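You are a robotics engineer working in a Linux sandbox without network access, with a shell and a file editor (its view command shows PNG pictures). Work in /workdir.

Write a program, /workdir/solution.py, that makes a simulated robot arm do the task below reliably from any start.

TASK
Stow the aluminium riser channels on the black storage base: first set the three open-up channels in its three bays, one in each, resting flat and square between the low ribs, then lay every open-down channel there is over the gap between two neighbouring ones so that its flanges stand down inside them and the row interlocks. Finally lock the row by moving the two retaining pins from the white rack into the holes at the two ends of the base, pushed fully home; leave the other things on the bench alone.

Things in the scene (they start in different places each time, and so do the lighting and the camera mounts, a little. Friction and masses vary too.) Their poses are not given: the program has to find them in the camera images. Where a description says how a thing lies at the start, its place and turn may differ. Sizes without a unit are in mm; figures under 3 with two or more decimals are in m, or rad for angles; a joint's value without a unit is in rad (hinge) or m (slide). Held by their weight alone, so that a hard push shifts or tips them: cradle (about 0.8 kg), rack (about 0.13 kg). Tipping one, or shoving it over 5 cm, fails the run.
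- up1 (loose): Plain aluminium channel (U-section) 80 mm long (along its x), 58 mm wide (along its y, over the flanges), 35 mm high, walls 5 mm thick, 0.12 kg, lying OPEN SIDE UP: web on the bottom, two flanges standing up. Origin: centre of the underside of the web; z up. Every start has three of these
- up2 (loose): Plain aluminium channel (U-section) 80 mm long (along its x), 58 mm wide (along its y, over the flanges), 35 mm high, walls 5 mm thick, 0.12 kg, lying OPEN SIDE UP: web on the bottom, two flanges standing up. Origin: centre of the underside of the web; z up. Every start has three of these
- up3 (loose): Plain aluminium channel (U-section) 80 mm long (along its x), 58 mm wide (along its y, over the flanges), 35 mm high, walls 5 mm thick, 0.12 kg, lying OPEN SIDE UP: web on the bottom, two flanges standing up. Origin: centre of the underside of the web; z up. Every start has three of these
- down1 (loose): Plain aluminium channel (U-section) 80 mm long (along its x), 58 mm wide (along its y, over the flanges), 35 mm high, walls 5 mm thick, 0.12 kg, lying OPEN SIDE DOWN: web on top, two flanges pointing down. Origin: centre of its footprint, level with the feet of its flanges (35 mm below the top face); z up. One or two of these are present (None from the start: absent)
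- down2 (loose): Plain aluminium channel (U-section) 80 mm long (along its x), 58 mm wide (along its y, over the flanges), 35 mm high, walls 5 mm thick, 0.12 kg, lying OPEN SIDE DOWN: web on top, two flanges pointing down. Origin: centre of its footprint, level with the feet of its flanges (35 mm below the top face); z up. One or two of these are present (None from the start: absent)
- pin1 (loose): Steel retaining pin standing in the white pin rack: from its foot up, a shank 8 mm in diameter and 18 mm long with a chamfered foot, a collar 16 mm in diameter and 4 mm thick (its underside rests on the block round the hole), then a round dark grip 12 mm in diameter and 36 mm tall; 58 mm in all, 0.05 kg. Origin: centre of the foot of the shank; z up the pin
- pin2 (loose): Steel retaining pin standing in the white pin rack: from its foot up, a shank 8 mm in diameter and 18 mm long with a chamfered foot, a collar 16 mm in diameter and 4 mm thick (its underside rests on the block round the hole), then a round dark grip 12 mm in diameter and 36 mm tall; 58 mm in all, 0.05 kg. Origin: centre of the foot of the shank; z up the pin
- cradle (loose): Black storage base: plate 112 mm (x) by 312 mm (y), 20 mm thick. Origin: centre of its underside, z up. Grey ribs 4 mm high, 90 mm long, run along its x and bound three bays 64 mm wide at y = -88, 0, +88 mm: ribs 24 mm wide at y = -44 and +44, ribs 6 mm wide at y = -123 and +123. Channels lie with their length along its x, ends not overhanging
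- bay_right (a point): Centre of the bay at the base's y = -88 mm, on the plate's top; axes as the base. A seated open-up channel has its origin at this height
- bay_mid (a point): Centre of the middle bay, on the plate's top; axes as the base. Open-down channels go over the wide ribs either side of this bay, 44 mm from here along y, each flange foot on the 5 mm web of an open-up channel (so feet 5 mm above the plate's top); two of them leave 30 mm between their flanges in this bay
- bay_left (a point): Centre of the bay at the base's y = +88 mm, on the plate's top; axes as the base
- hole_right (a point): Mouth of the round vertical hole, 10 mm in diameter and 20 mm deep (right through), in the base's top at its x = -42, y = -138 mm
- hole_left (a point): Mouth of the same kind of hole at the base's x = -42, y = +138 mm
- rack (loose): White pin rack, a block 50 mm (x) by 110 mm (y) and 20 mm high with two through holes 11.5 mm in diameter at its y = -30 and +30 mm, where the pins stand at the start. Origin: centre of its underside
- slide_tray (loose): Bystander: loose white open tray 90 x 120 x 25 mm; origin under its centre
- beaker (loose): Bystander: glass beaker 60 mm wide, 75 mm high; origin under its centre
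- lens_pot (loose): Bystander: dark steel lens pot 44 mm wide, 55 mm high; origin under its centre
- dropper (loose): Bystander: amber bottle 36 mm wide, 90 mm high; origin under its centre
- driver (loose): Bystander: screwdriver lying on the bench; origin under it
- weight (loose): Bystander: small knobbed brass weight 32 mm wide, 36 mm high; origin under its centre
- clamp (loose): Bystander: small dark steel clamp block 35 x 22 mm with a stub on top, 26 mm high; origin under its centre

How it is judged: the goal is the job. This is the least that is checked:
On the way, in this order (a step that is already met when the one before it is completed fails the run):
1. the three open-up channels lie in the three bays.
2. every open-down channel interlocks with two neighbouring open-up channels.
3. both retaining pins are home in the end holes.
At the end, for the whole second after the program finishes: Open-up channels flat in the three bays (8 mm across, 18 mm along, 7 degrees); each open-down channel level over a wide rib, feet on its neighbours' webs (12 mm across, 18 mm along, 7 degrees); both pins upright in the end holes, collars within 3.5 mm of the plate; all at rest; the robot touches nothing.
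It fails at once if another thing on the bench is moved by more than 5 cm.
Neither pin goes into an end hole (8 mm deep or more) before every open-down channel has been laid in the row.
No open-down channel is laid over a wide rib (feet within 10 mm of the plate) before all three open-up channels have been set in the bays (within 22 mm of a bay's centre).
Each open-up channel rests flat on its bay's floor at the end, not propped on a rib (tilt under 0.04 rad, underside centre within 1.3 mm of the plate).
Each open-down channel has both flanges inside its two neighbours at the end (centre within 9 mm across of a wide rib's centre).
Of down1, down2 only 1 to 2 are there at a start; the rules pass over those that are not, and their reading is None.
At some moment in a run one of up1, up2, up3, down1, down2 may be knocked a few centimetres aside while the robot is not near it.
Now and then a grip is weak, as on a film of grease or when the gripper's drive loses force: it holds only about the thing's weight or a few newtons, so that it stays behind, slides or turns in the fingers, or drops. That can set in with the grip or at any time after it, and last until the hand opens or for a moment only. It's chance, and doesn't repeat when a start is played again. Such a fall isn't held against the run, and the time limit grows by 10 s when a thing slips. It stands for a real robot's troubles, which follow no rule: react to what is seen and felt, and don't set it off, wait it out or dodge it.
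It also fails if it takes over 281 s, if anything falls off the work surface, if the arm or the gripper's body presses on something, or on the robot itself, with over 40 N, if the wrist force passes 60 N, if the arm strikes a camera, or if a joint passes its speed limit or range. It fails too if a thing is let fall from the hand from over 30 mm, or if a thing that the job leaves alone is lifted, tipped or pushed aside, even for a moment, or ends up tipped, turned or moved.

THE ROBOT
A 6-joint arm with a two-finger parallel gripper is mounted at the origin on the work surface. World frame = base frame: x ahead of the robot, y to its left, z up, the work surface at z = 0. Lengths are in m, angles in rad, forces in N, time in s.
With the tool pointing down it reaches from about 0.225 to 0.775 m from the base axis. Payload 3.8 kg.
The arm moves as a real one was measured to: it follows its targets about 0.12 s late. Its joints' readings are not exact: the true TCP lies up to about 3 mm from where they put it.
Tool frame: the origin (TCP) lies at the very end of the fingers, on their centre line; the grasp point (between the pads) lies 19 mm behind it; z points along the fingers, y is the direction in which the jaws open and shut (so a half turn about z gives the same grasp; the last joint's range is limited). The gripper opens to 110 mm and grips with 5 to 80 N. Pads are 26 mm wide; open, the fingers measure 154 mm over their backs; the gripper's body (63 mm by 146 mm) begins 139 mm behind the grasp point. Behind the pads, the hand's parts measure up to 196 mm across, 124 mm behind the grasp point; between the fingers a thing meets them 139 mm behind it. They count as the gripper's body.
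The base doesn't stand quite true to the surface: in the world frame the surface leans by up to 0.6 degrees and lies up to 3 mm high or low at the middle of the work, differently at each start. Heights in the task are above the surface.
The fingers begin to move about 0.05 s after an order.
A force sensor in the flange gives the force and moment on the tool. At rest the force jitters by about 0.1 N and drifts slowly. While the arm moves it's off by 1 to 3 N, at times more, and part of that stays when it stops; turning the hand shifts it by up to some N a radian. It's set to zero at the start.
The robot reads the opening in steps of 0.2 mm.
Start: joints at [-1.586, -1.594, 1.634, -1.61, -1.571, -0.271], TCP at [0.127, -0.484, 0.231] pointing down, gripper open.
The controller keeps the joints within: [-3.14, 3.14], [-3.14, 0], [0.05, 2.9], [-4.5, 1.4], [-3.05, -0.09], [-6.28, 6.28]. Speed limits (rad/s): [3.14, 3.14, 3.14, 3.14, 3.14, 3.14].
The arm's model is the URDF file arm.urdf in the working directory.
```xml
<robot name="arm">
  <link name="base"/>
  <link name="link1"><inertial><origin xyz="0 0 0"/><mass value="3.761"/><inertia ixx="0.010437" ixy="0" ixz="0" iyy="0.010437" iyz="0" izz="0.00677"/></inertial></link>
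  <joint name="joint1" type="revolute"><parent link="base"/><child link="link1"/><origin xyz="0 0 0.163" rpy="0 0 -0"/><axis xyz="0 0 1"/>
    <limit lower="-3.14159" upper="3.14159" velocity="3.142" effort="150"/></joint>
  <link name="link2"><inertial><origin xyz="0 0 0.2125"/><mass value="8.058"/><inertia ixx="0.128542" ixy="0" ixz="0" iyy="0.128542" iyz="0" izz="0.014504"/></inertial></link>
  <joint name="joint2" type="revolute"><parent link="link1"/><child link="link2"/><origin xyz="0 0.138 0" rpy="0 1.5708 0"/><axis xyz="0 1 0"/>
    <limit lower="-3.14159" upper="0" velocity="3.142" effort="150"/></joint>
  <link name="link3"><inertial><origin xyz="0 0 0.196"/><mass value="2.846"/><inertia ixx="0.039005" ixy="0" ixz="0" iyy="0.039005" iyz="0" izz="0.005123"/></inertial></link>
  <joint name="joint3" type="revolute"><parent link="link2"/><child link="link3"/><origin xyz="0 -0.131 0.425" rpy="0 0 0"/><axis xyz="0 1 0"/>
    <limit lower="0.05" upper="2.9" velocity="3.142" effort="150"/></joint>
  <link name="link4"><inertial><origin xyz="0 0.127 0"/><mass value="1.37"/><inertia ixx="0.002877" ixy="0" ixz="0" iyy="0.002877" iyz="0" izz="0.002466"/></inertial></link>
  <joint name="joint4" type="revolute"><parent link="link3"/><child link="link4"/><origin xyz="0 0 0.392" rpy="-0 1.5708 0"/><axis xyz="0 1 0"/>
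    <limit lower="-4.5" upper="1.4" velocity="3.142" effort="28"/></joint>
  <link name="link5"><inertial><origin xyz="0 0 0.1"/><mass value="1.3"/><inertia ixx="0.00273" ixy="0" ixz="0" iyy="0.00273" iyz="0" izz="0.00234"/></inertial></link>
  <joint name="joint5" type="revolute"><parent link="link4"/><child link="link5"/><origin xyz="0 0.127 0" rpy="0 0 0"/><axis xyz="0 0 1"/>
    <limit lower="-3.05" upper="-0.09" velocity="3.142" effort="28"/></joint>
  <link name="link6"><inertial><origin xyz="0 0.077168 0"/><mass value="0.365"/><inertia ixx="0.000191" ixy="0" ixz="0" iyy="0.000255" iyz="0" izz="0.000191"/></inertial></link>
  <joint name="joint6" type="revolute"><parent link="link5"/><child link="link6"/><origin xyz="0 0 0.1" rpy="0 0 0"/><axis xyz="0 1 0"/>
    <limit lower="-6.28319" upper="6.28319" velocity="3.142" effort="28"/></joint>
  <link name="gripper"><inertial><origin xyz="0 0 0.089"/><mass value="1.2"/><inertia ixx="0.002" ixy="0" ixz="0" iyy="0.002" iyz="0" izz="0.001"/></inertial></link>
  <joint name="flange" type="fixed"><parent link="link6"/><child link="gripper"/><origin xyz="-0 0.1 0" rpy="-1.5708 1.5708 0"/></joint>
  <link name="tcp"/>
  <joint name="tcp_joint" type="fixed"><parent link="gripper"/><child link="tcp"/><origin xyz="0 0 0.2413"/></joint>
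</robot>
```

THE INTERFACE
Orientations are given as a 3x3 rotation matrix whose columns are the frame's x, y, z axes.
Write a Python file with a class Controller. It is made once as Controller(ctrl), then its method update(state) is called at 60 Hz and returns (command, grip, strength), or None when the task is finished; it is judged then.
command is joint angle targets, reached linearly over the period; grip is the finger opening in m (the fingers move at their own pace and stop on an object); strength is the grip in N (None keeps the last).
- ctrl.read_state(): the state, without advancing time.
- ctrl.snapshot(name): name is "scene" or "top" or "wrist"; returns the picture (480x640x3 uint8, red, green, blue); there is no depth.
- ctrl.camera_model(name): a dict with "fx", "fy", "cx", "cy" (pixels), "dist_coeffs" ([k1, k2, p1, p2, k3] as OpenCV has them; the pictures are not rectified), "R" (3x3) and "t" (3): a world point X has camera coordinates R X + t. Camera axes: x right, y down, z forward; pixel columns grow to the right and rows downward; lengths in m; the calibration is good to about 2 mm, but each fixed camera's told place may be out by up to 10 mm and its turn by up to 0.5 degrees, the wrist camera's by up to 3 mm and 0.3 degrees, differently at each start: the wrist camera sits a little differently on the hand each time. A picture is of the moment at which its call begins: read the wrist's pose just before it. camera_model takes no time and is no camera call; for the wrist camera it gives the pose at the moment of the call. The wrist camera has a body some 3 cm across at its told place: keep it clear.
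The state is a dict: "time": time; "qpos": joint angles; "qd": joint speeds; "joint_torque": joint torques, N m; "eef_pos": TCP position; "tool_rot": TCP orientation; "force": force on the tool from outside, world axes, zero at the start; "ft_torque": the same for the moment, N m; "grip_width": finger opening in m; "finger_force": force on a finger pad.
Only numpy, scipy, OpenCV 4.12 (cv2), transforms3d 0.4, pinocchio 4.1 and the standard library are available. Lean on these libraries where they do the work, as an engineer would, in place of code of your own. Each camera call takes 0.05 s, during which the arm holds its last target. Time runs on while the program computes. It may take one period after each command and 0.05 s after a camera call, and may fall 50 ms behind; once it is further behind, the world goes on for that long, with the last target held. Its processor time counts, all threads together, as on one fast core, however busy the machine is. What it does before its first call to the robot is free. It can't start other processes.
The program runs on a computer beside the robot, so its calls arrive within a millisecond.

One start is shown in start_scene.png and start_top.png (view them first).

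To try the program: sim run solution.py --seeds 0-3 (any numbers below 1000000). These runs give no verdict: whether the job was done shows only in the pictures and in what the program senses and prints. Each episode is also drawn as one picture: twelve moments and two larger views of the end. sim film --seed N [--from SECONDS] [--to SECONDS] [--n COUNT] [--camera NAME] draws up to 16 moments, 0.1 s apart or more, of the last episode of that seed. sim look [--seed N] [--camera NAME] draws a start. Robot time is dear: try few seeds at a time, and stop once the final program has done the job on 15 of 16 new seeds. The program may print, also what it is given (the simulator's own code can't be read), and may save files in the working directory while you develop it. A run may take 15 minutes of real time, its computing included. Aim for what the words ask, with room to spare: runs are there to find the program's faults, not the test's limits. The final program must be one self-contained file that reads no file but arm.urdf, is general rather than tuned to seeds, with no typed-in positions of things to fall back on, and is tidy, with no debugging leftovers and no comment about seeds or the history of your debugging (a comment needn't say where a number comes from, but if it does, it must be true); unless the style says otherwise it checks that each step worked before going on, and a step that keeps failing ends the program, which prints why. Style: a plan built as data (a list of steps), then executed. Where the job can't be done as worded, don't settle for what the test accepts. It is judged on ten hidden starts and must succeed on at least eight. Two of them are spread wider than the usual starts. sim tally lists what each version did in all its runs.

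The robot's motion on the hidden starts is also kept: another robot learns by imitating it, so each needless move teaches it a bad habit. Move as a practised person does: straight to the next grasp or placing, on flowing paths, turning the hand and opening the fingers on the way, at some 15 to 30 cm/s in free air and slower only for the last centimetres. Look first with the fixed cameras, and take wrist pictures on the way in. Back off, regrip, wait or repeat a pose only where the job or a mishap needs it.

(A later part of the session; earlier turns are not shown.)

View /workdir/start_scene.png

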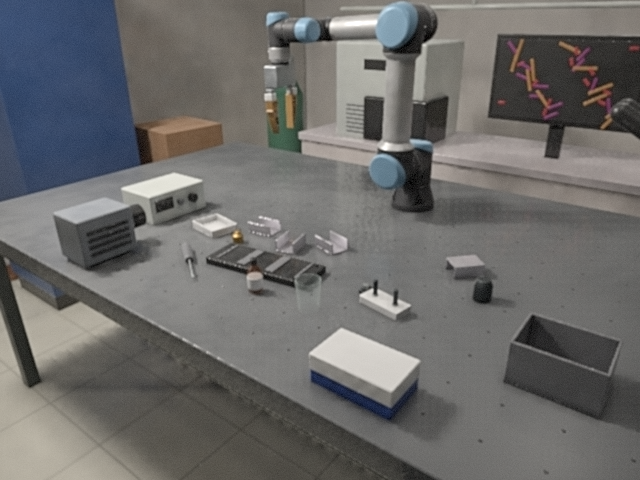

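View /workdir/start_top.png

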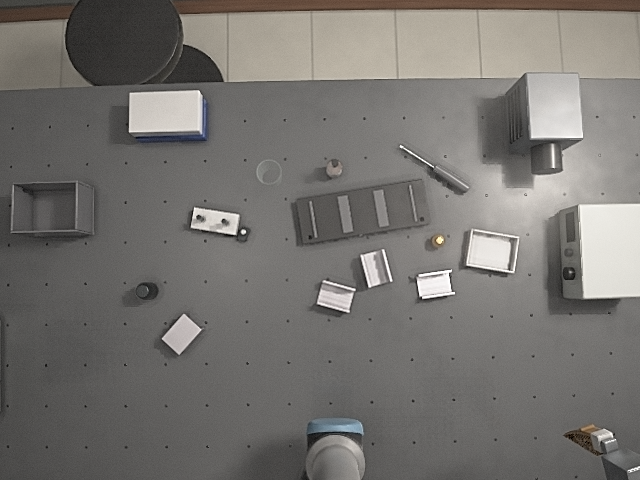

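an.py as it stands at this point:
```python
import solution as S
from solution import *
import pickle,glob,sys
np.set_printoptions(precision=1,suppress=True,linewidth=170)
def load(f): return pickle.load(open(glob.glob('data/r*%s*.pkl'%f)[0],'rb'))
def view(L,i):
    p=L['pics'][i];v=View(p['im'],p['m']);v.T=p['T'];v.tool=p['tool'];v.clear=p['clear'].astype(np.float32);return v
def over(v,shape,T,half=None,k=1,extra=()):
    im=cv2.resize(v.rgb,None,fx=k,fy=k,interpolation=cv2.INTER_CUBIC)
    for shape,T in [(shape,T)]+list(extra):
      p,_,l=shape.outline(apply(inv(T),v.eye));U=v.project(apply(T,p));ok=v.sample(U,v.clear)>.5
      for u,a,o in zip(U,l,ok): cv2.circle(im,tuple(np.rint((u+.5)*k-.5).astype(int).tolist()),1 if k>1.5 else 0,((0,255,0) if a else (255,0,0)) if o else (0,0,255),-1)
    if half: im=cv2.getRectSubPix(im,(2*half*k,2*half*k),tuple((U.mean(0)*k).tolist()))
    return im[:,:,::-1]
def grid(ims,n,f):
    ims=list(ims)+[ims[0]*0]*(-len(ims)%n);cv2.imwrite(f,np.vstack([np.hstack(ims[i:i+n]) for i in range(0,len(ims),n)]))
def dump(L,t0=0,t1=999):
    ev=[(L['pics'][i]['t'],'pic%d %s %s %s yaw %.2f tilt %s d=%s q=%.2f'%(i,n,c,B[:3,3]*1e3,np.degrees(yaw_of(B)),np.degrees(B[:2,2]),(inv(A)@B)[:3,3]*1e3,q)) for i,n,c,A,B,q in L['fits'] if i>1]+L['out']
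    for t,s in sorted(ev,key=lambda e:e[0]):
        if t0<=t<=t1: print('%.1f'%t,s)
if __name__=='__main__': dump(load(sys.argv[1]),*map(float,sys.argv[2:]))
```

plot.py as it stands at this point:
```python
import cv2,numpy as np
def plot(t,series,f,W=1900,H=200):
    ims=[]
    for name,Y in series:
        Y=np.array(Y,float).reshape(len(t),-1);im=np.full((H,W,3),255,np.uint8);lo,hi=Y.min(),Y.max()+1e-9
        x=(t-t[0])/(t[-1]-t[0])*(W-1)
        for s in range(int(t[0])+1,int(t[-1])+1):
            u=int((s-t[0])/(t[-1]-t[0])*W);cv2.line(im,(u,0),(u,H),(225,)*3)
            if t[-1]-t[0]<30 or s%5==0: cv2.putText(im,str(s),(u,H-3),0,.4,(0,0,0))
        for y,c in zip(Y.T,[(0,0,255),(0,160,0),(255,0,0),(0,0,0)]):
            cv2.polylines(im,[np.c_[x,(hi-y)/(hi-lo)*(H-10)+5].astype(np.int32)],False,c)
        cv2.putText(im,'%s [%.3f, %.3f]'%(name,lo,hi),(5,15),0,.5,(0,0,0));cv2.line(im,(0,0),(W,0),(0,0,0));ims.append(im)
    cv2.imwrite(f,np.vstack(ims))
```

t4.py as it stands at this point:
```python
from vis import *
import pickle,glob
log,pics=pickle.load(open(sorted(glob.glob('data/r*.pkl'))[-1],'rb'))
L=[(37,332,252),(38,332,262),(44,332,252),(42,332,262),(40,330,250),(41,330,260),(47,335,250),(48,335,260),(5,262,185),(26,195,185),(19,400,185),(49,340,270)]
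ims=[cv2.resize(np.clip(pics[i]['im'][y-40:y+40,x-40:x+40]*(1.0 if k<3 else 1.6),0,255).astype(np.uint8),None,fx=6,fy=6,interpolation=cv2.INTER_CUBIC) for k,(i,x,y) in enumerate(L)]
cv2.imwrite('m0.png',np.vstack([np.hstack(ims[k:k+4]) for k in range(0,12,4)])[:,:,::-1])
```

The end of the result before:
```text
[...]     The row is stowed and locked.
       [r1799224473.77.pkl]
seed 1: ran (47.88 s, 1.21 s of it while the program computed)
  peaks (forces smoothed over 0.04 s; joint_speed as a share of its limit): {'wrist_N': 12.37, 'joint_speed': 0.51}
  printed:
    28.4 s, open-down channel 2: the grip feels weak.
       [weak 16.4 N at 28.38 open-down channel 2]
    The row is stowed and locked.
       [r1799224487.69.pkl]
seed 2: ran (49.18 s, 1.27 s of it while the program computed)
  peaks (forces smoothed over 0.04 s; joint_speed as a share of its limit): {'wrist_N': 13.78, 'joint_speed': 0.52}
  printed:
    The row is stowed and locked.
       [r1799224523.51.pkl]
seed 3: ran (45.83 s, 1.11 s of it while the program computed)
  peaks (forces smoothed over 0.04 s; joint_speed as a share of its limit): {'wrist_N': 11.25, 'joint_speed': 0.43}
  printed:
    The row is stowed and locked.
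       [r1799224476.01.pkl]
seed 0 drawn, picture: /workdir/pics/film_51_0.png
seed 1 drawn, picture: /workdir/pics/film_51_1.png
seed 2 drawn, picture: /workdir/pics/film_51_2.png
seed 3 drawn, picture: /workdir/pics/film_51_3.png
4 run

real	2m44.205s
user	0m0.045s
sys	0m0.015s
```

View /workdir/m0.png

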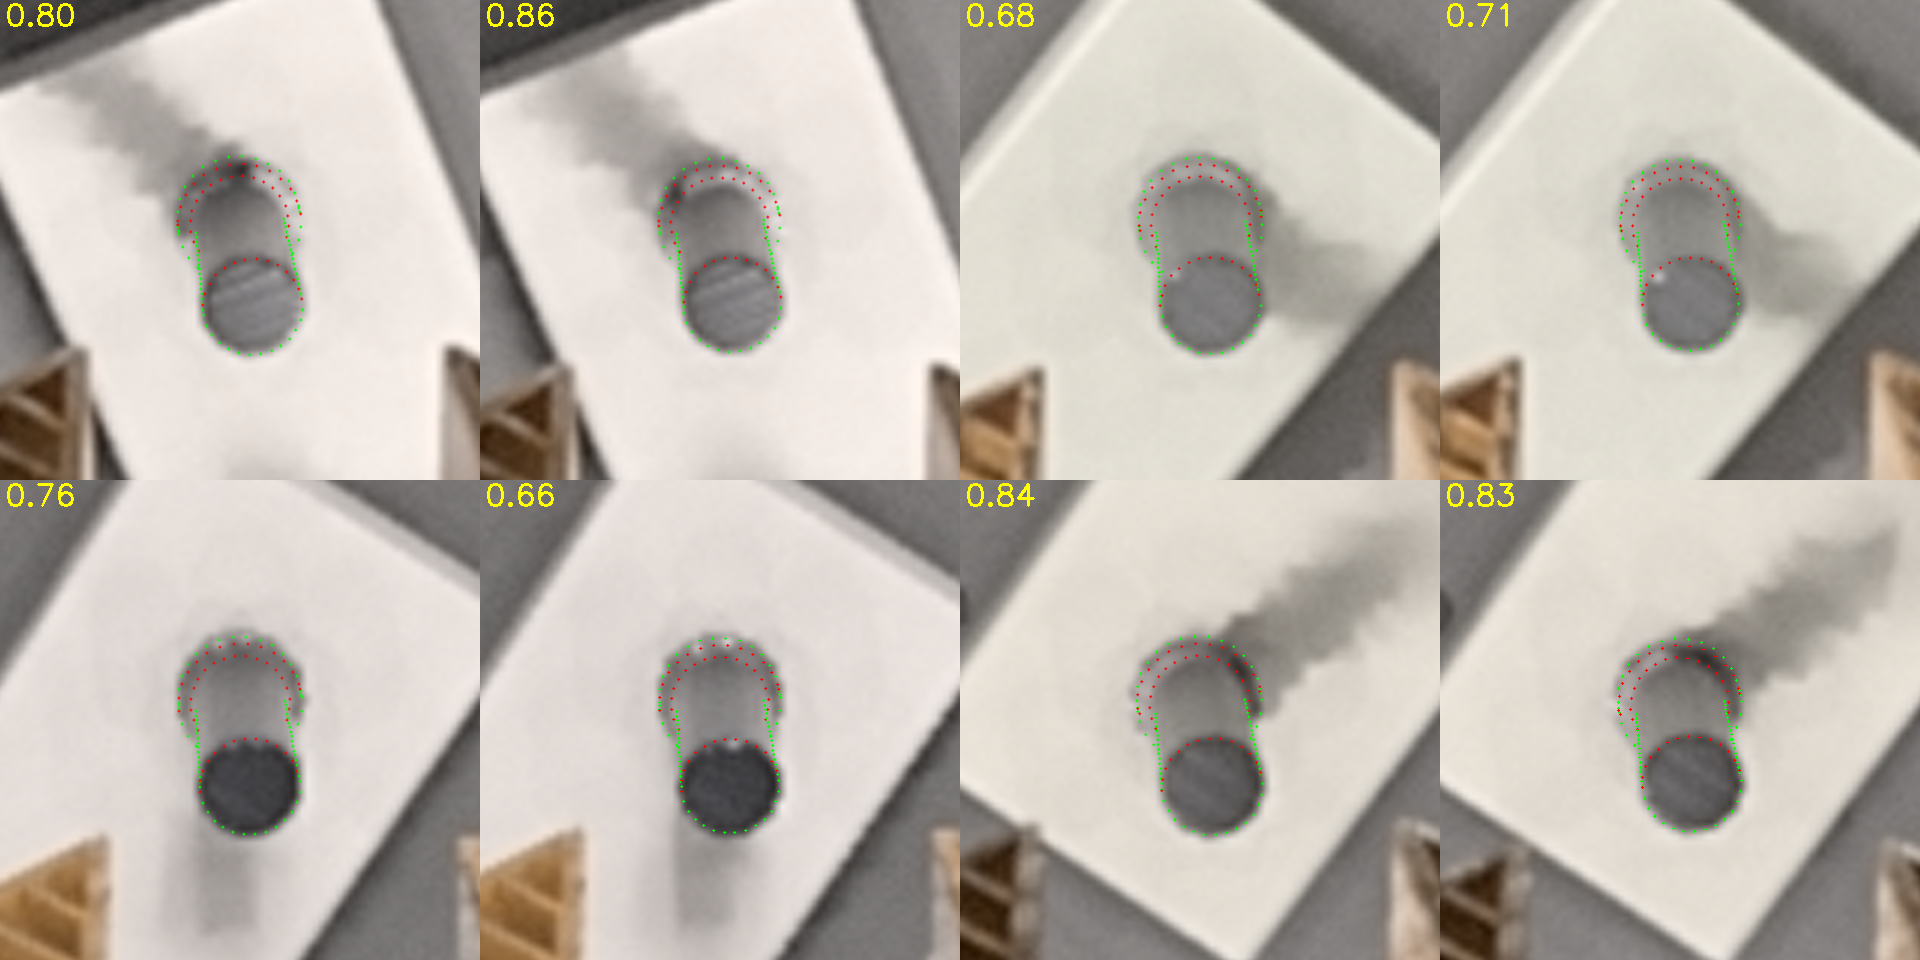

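```bash
cd /workdir; cat > ends.py <<'E'
from an import *
# ends.py N : end pictures (top crop round the base + wrist) of the last N runs
ims=[]
for f in sorted(glob.glob('data/r*.pkl'))[-int(sys.argv[1]):]:
    L=pickle.load(open(f,'rb'));v=view(L,1);u=v.project(L['things'][0][1][:3,3])
    a=cv2.resize(cv2.getRectSubPix(L['end'][0],(200,150),tuple(u.tolist())),(480,360),interpolation=cv2.INTER_CUBIC)
    b=cv2.resize(L['end'][1],(480,360),interpolation=cv2.INTER_AREA)
    ims.append(cv2.putText(np.hstack([a,b])[:,:,::-1].copy(),f[12:-4],(5,25),0,.8,(0,255,255),2))
grid(ims,2,'m0.png')
E
python3 ends.py 4; cat > pl.py <<'E'
from an import *
from plot import plot
L=load(sys.argv[1]);log=L['log']
g=lambda k:np.array([l[0][k] for l in log]);t=g('time');P=g('eef_pos');C=np.array([l[1] for l in log])
v=np.r_[0,np.linalg.norm(np.diff(P,axis=0),axis=1)/np.diff(t)]
Z=[('speed',v),('z',np.c_[P[:,2],C[:,2]]),('xy',P[:,:2]),('ang',C[:,3:]),('F',np.clip(g('force'),-25,25)),('grip',np.c_[g('grip_width'),[l[2] for l in log]]),('ff',g('finger_force'))]
k=(t>float(sys.argv[2]))&(t<float(sys.argv[3]));plot(t[k],[(n,y[k]) for n,y in Z],'m1.png',H=170)
E
python3 pl.py 4487.69 20 50; python3 an.py 4487.69 33; for f in 4473.77 4523.51 4476.01; do python3 an.py $f | grep -E "feel|PIN|HOLE"; echo; done
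```

View /workdir/m0.png

View /workdir/m1.png

```text
34.5 pic27 RACK see_pin [585.4 241.7  -0.2] yaw -29.25 tilt [ 0. -0.] d=[-0.2  0.4  0. ] q=0.94
34.5 pic27 PIN_IN_RACK see_pin [600.3 268.    1.8] yaw -29.25 tilt [0. 0.] d=[0.2 0.2 0. ] q=0.75
34.8 pic28 RACK see_pin [586.3 242.   -0.2] yaw -29.34 tilt [ 0. -0.] d=[-1.1 -0.3  0. ] q=0.95
34.8 pic28 PIN_IN_RACK see_pin [601.3 268.    1.8] yaw -29.34 tilt [ 0. -0.] d=[0.3 0.  0. ] q=0.77
37.0 pic29 HOLE look [559.5  80.7  19.8] yaw -29.34 tilt [ 0.2 -0. ] d=[0.  0.3 0. ] q=0.64
37.4 pic30 HOLE look [558.9  80.5  19.8] yaw -29.34 tilt [ 0.2 -0. ] d=[ 0.4 -0.   0. ] q=0.82
38.9 feel met=None z-floor=-7968.2
39.4 pic31 PIN_IN_BASE confirm [558.9  81.    1.8] yaw -29.34 tilt [ 0.2 -0. ] d=[-0.2  0.4 -0. ] q=0.67
40.1 pic32 RACK see_pin [584.6 242.3  -0.2] yaw -29.17 tilt [ 0. -0.] d=[-1.6 -0.6  0. ] q=0.96
40.1 pic32 PIN_IN_RACK see_pin [570.5 216.3   1.8] yaw -30.21 tilt [0. 0.] d=[1.5 1.1 0. ] q=0.78
40.5 pic33 RACK see_pin [585.4 242.2  -0.2] yaw -29.52 tilt [ 0. -0.] d=[0.8 0.3 0. ] q=0.94
40.5 pic33 PIN_IN_RACK see_pin [571.  216.2   1.8] yaw -30.56 tilt [0. 0.] d=[1.5 0.9 0. ] q=0.83
43.6 pic34 HOLE look [ 597.  -193.3   19.6] yaw -30.56 tilt [ 0.2 -0. ] d=[ 0.1 -0.1  0. ] q=0.69
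44.1 pic35 HOLE look [ 596.7 -193.6   19.6] yaw -30.56 tilt [ 0.2 -0. ] d=[ 0.3 -0.2  0. ] q=0.68
45.7 feel met=None z-floor=-7968.5
46.2 pic36 PIN_IN_BASE confirm [ 596.6 -193.     1.6] yaw -30.56 tilt [ 0.2 -0. ] d=[-0.4  0.5 -0. ] q=0.68
6.9 feel met=None z-floor=-3465.5
12.0 feel met=None z-floor=-3466.4
19.4 feel met=None z-floor=-3461.2
25.0 feel met=None z-floor=-3462.7
26.9 pic22 PIN_IN_RACK see_pin [615.4 281.2   5.1] yaw -164.81 tilt [-0. -0.] d=[ 0.6 -0.4 -0. ] q=0.85
27.2 pic23 PIN_IN_RACK see_pin [615.6 281.    5.1] yaw -165.16 tilt [-0. -0.] d=[ 0.3 -0.3  0. ] q=0.77
29.3 pic24 HOLE look [593.2 144.5  23.4] yaw -165.16 tilt [-0.2 -0.4] d=[0.1 0.1 0. ] q=0.89
29.9 pic25 HOLE look [592.7 144.   23.4] yaw -165.16 tilt [-0.2 -0.4] d=[-0.1 -0.1 -0. ] q=0.87
31.5 feel met=None z-floor=-7966.0
32.0 pic26 PIN_IN_BASE confirm [592.7 144.9   5.4] yaw -165.16 tilt [-0.2 -0.4] d=[-0.3 -0.9 -0. ] q=0.62
33.0 pic27 PIN_IN_RACK see_pin [600.2 340.    5.1] yaw -166.08 tilt [-0. -0.] d=[ 0.2 -1.   0. ] q=0.76
33.3 pic28 PIN_IN_RACK see_pin [600.9 339.6   5.1] yaw -165.90 tilt [-0. -0.] d=[ 0.1 -0.7  0. ] q=0.79
36.6 pic29 HOLE look [ 554.5 -129.7   21.3] yaw -165.90 tilt [-0.2 -0.4] d=[-0.3  0.   0. ] q=0.79
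37.2 pic30 HOLE look [ 553.8 -130.    21.3] yaw -165.90 tilt [-0.2 -0.4] d=[0.2 0.2 0. ] q=0.75
38.8 feel met=None z-floor=-7967.9
39.3 pic31 PIN_IN_BASE confirm [ 554.  -129.3    3.4] yaw -165.90 tilt [-0.2 -0.4] d=[-0.4 -0.6 -0. ] q=0.68

7.1 feel met=None z-floor=-3471.4
12.2 feel met=None z-floor=-3470.1
18.9 feel met=None z-floor=-3470.3
26.3 feel met=None z-floor=-3467.5
32.9 feel met=None z-floor=-3467.5
35.0 pic27 PIN_IN_RACK see_pin [606.2 263.7   2.5] yaw 142.43 tilt [ 0. -0.] d=[ 0.1 -0.8  0. ] q=0.70
35.4 pic28 PIN_IN_RACK see_pin [606.7 262.6   2.5] yaw 142.14 tilt [ 0. -0.] d=[0.1 0.  0. ] q=0.76
37.7 pic29 HOLE look [580.   73.7  20.2] yaw 142.14 tilt [-0.4 -0.4] d=[ 0.2 -0.3 -0. ] q=0.72
38.2 pic30 HOLE look [579.4  73.7  20.2] yaw 142.14 tilt [-0.4 -0.4] d=[ 0.  -0.1 -0. ] q=0.84
40.0 feel met=None z-floor=-7973.2
40.6 pic31 PIN_IN_BASE confirm [579.6  74.3   2.3] yaw 142.14 tilt [-0.4 -0.4] d=[ 0.3 -0.6 -0. ] q=0.63
41.3 pic32 PIN_IN_RACK see_pin [568.8 216.5   2.5] yaw 141.54 tilt [0. 0.] d=[-1.2 -0.7  0. ] q=0.72
41.7 pic33 PIN_IN_RACK see_pin [569.3 215.6   2.5] yaw 141.27 tilt [0. 0.] d=[-1.3 -0.3  0. ] q=0.77
44.8 pic34 HOLE look [ 546.8 -201.5   18.1] yaw 141.27 tilt [-0.4 -0.4] d=[ 0.3  0.2 -0. ] q=0.61
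45.4 pic35 HOLE look [ 546.  -201.3   18.1] yaw 141.27 tilt [-0.4 -0.4] d=[-0.4 -0.1 -0. ] q=0.81
46.9 feel met=None z-floor=-7970.8
47.5 pic36 PIN_IN_BASE confirm [ 545.8 -200.5    0.1] yaw 141.27 tilt [-0.4 -0.4] d=[ 0.6 -0.6 -0. ] q=0.65

7.5 feel met=None z-floor=-3471.3
15.0 feel met=None z-floor=-3473.3
20.6 feel met=None z-floor=-3472.7
27.4 feel met=None z-floor=-3467.6
30.0 pic22 PIN_IN_RACK see_pin [567.8 407.4  -1.9] yaw -32.02 tilt [ 0. -0.] d=[ 0.6 -1.6  0. ] q=0.61
30.4 pic23 PIN_IN_RACK see_pin [568.4 407.1  -1.9] yaw -32.13 tilt [-0. -0.] d=[ 0.6 -3.1  0. ] q=0.68
33.2 pic24 HOLE look [629.   82.2  18.6] yaw -32.13 tilt [-0.7 -0.4] d=[-0.  0. -0.] q=0.00
33.8 pic25 HOLE look [630.9  78.9  18.6] yaw -32.13 tilt [-0.7 -0.4] d=[ 0.1 -0.3 -0. ] q=0.79
35.5 feel met=None z-floor=-7972.7
36.1 pic26 PIN_IN_BASE confirm [631.3  78.7   0.6] yaw -32.13 tilt [-0.7 -0.4] d=[ 0.5  0.1 -0. ] q=0.70
37.4 pic27 PIN_IN_RACK see_pin [535.3 357.1  -1.9] yaw -32.95 tilt [-0. -0.] d=[ 0.2 -1.5  0. ] q=0.69
37.8 pic28 PIN_IN_RACK see_pin [535.8 356.9  -1.9] yaw -32.93 tilt [-0. -0.] d=[1.5 0.1 0. ] q=0.76
41.4 pic29 HOLE look [ 640.4 -193.5   16.6] yaw -32.93 tilt [-0.7 -0.4] d=[ 0. -0. -0.] q=0.00
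42.0 pic30 HOLE look [ 637.9 -198.5   16.6] yaw -32.93 tilt [-0.7 -0.4] d=[ 0.   0.1 -0. ] q=0.74
43.6 feel met=None z-floor=-7972.8
44.1 pic31 PIN_IN_BASE confirm [ 638.6 -199.3   -1.4] yaw -32.93 tilt [-0.7 -0.4] d=[ 1.  -0.3 -0. ] q=0.64
```

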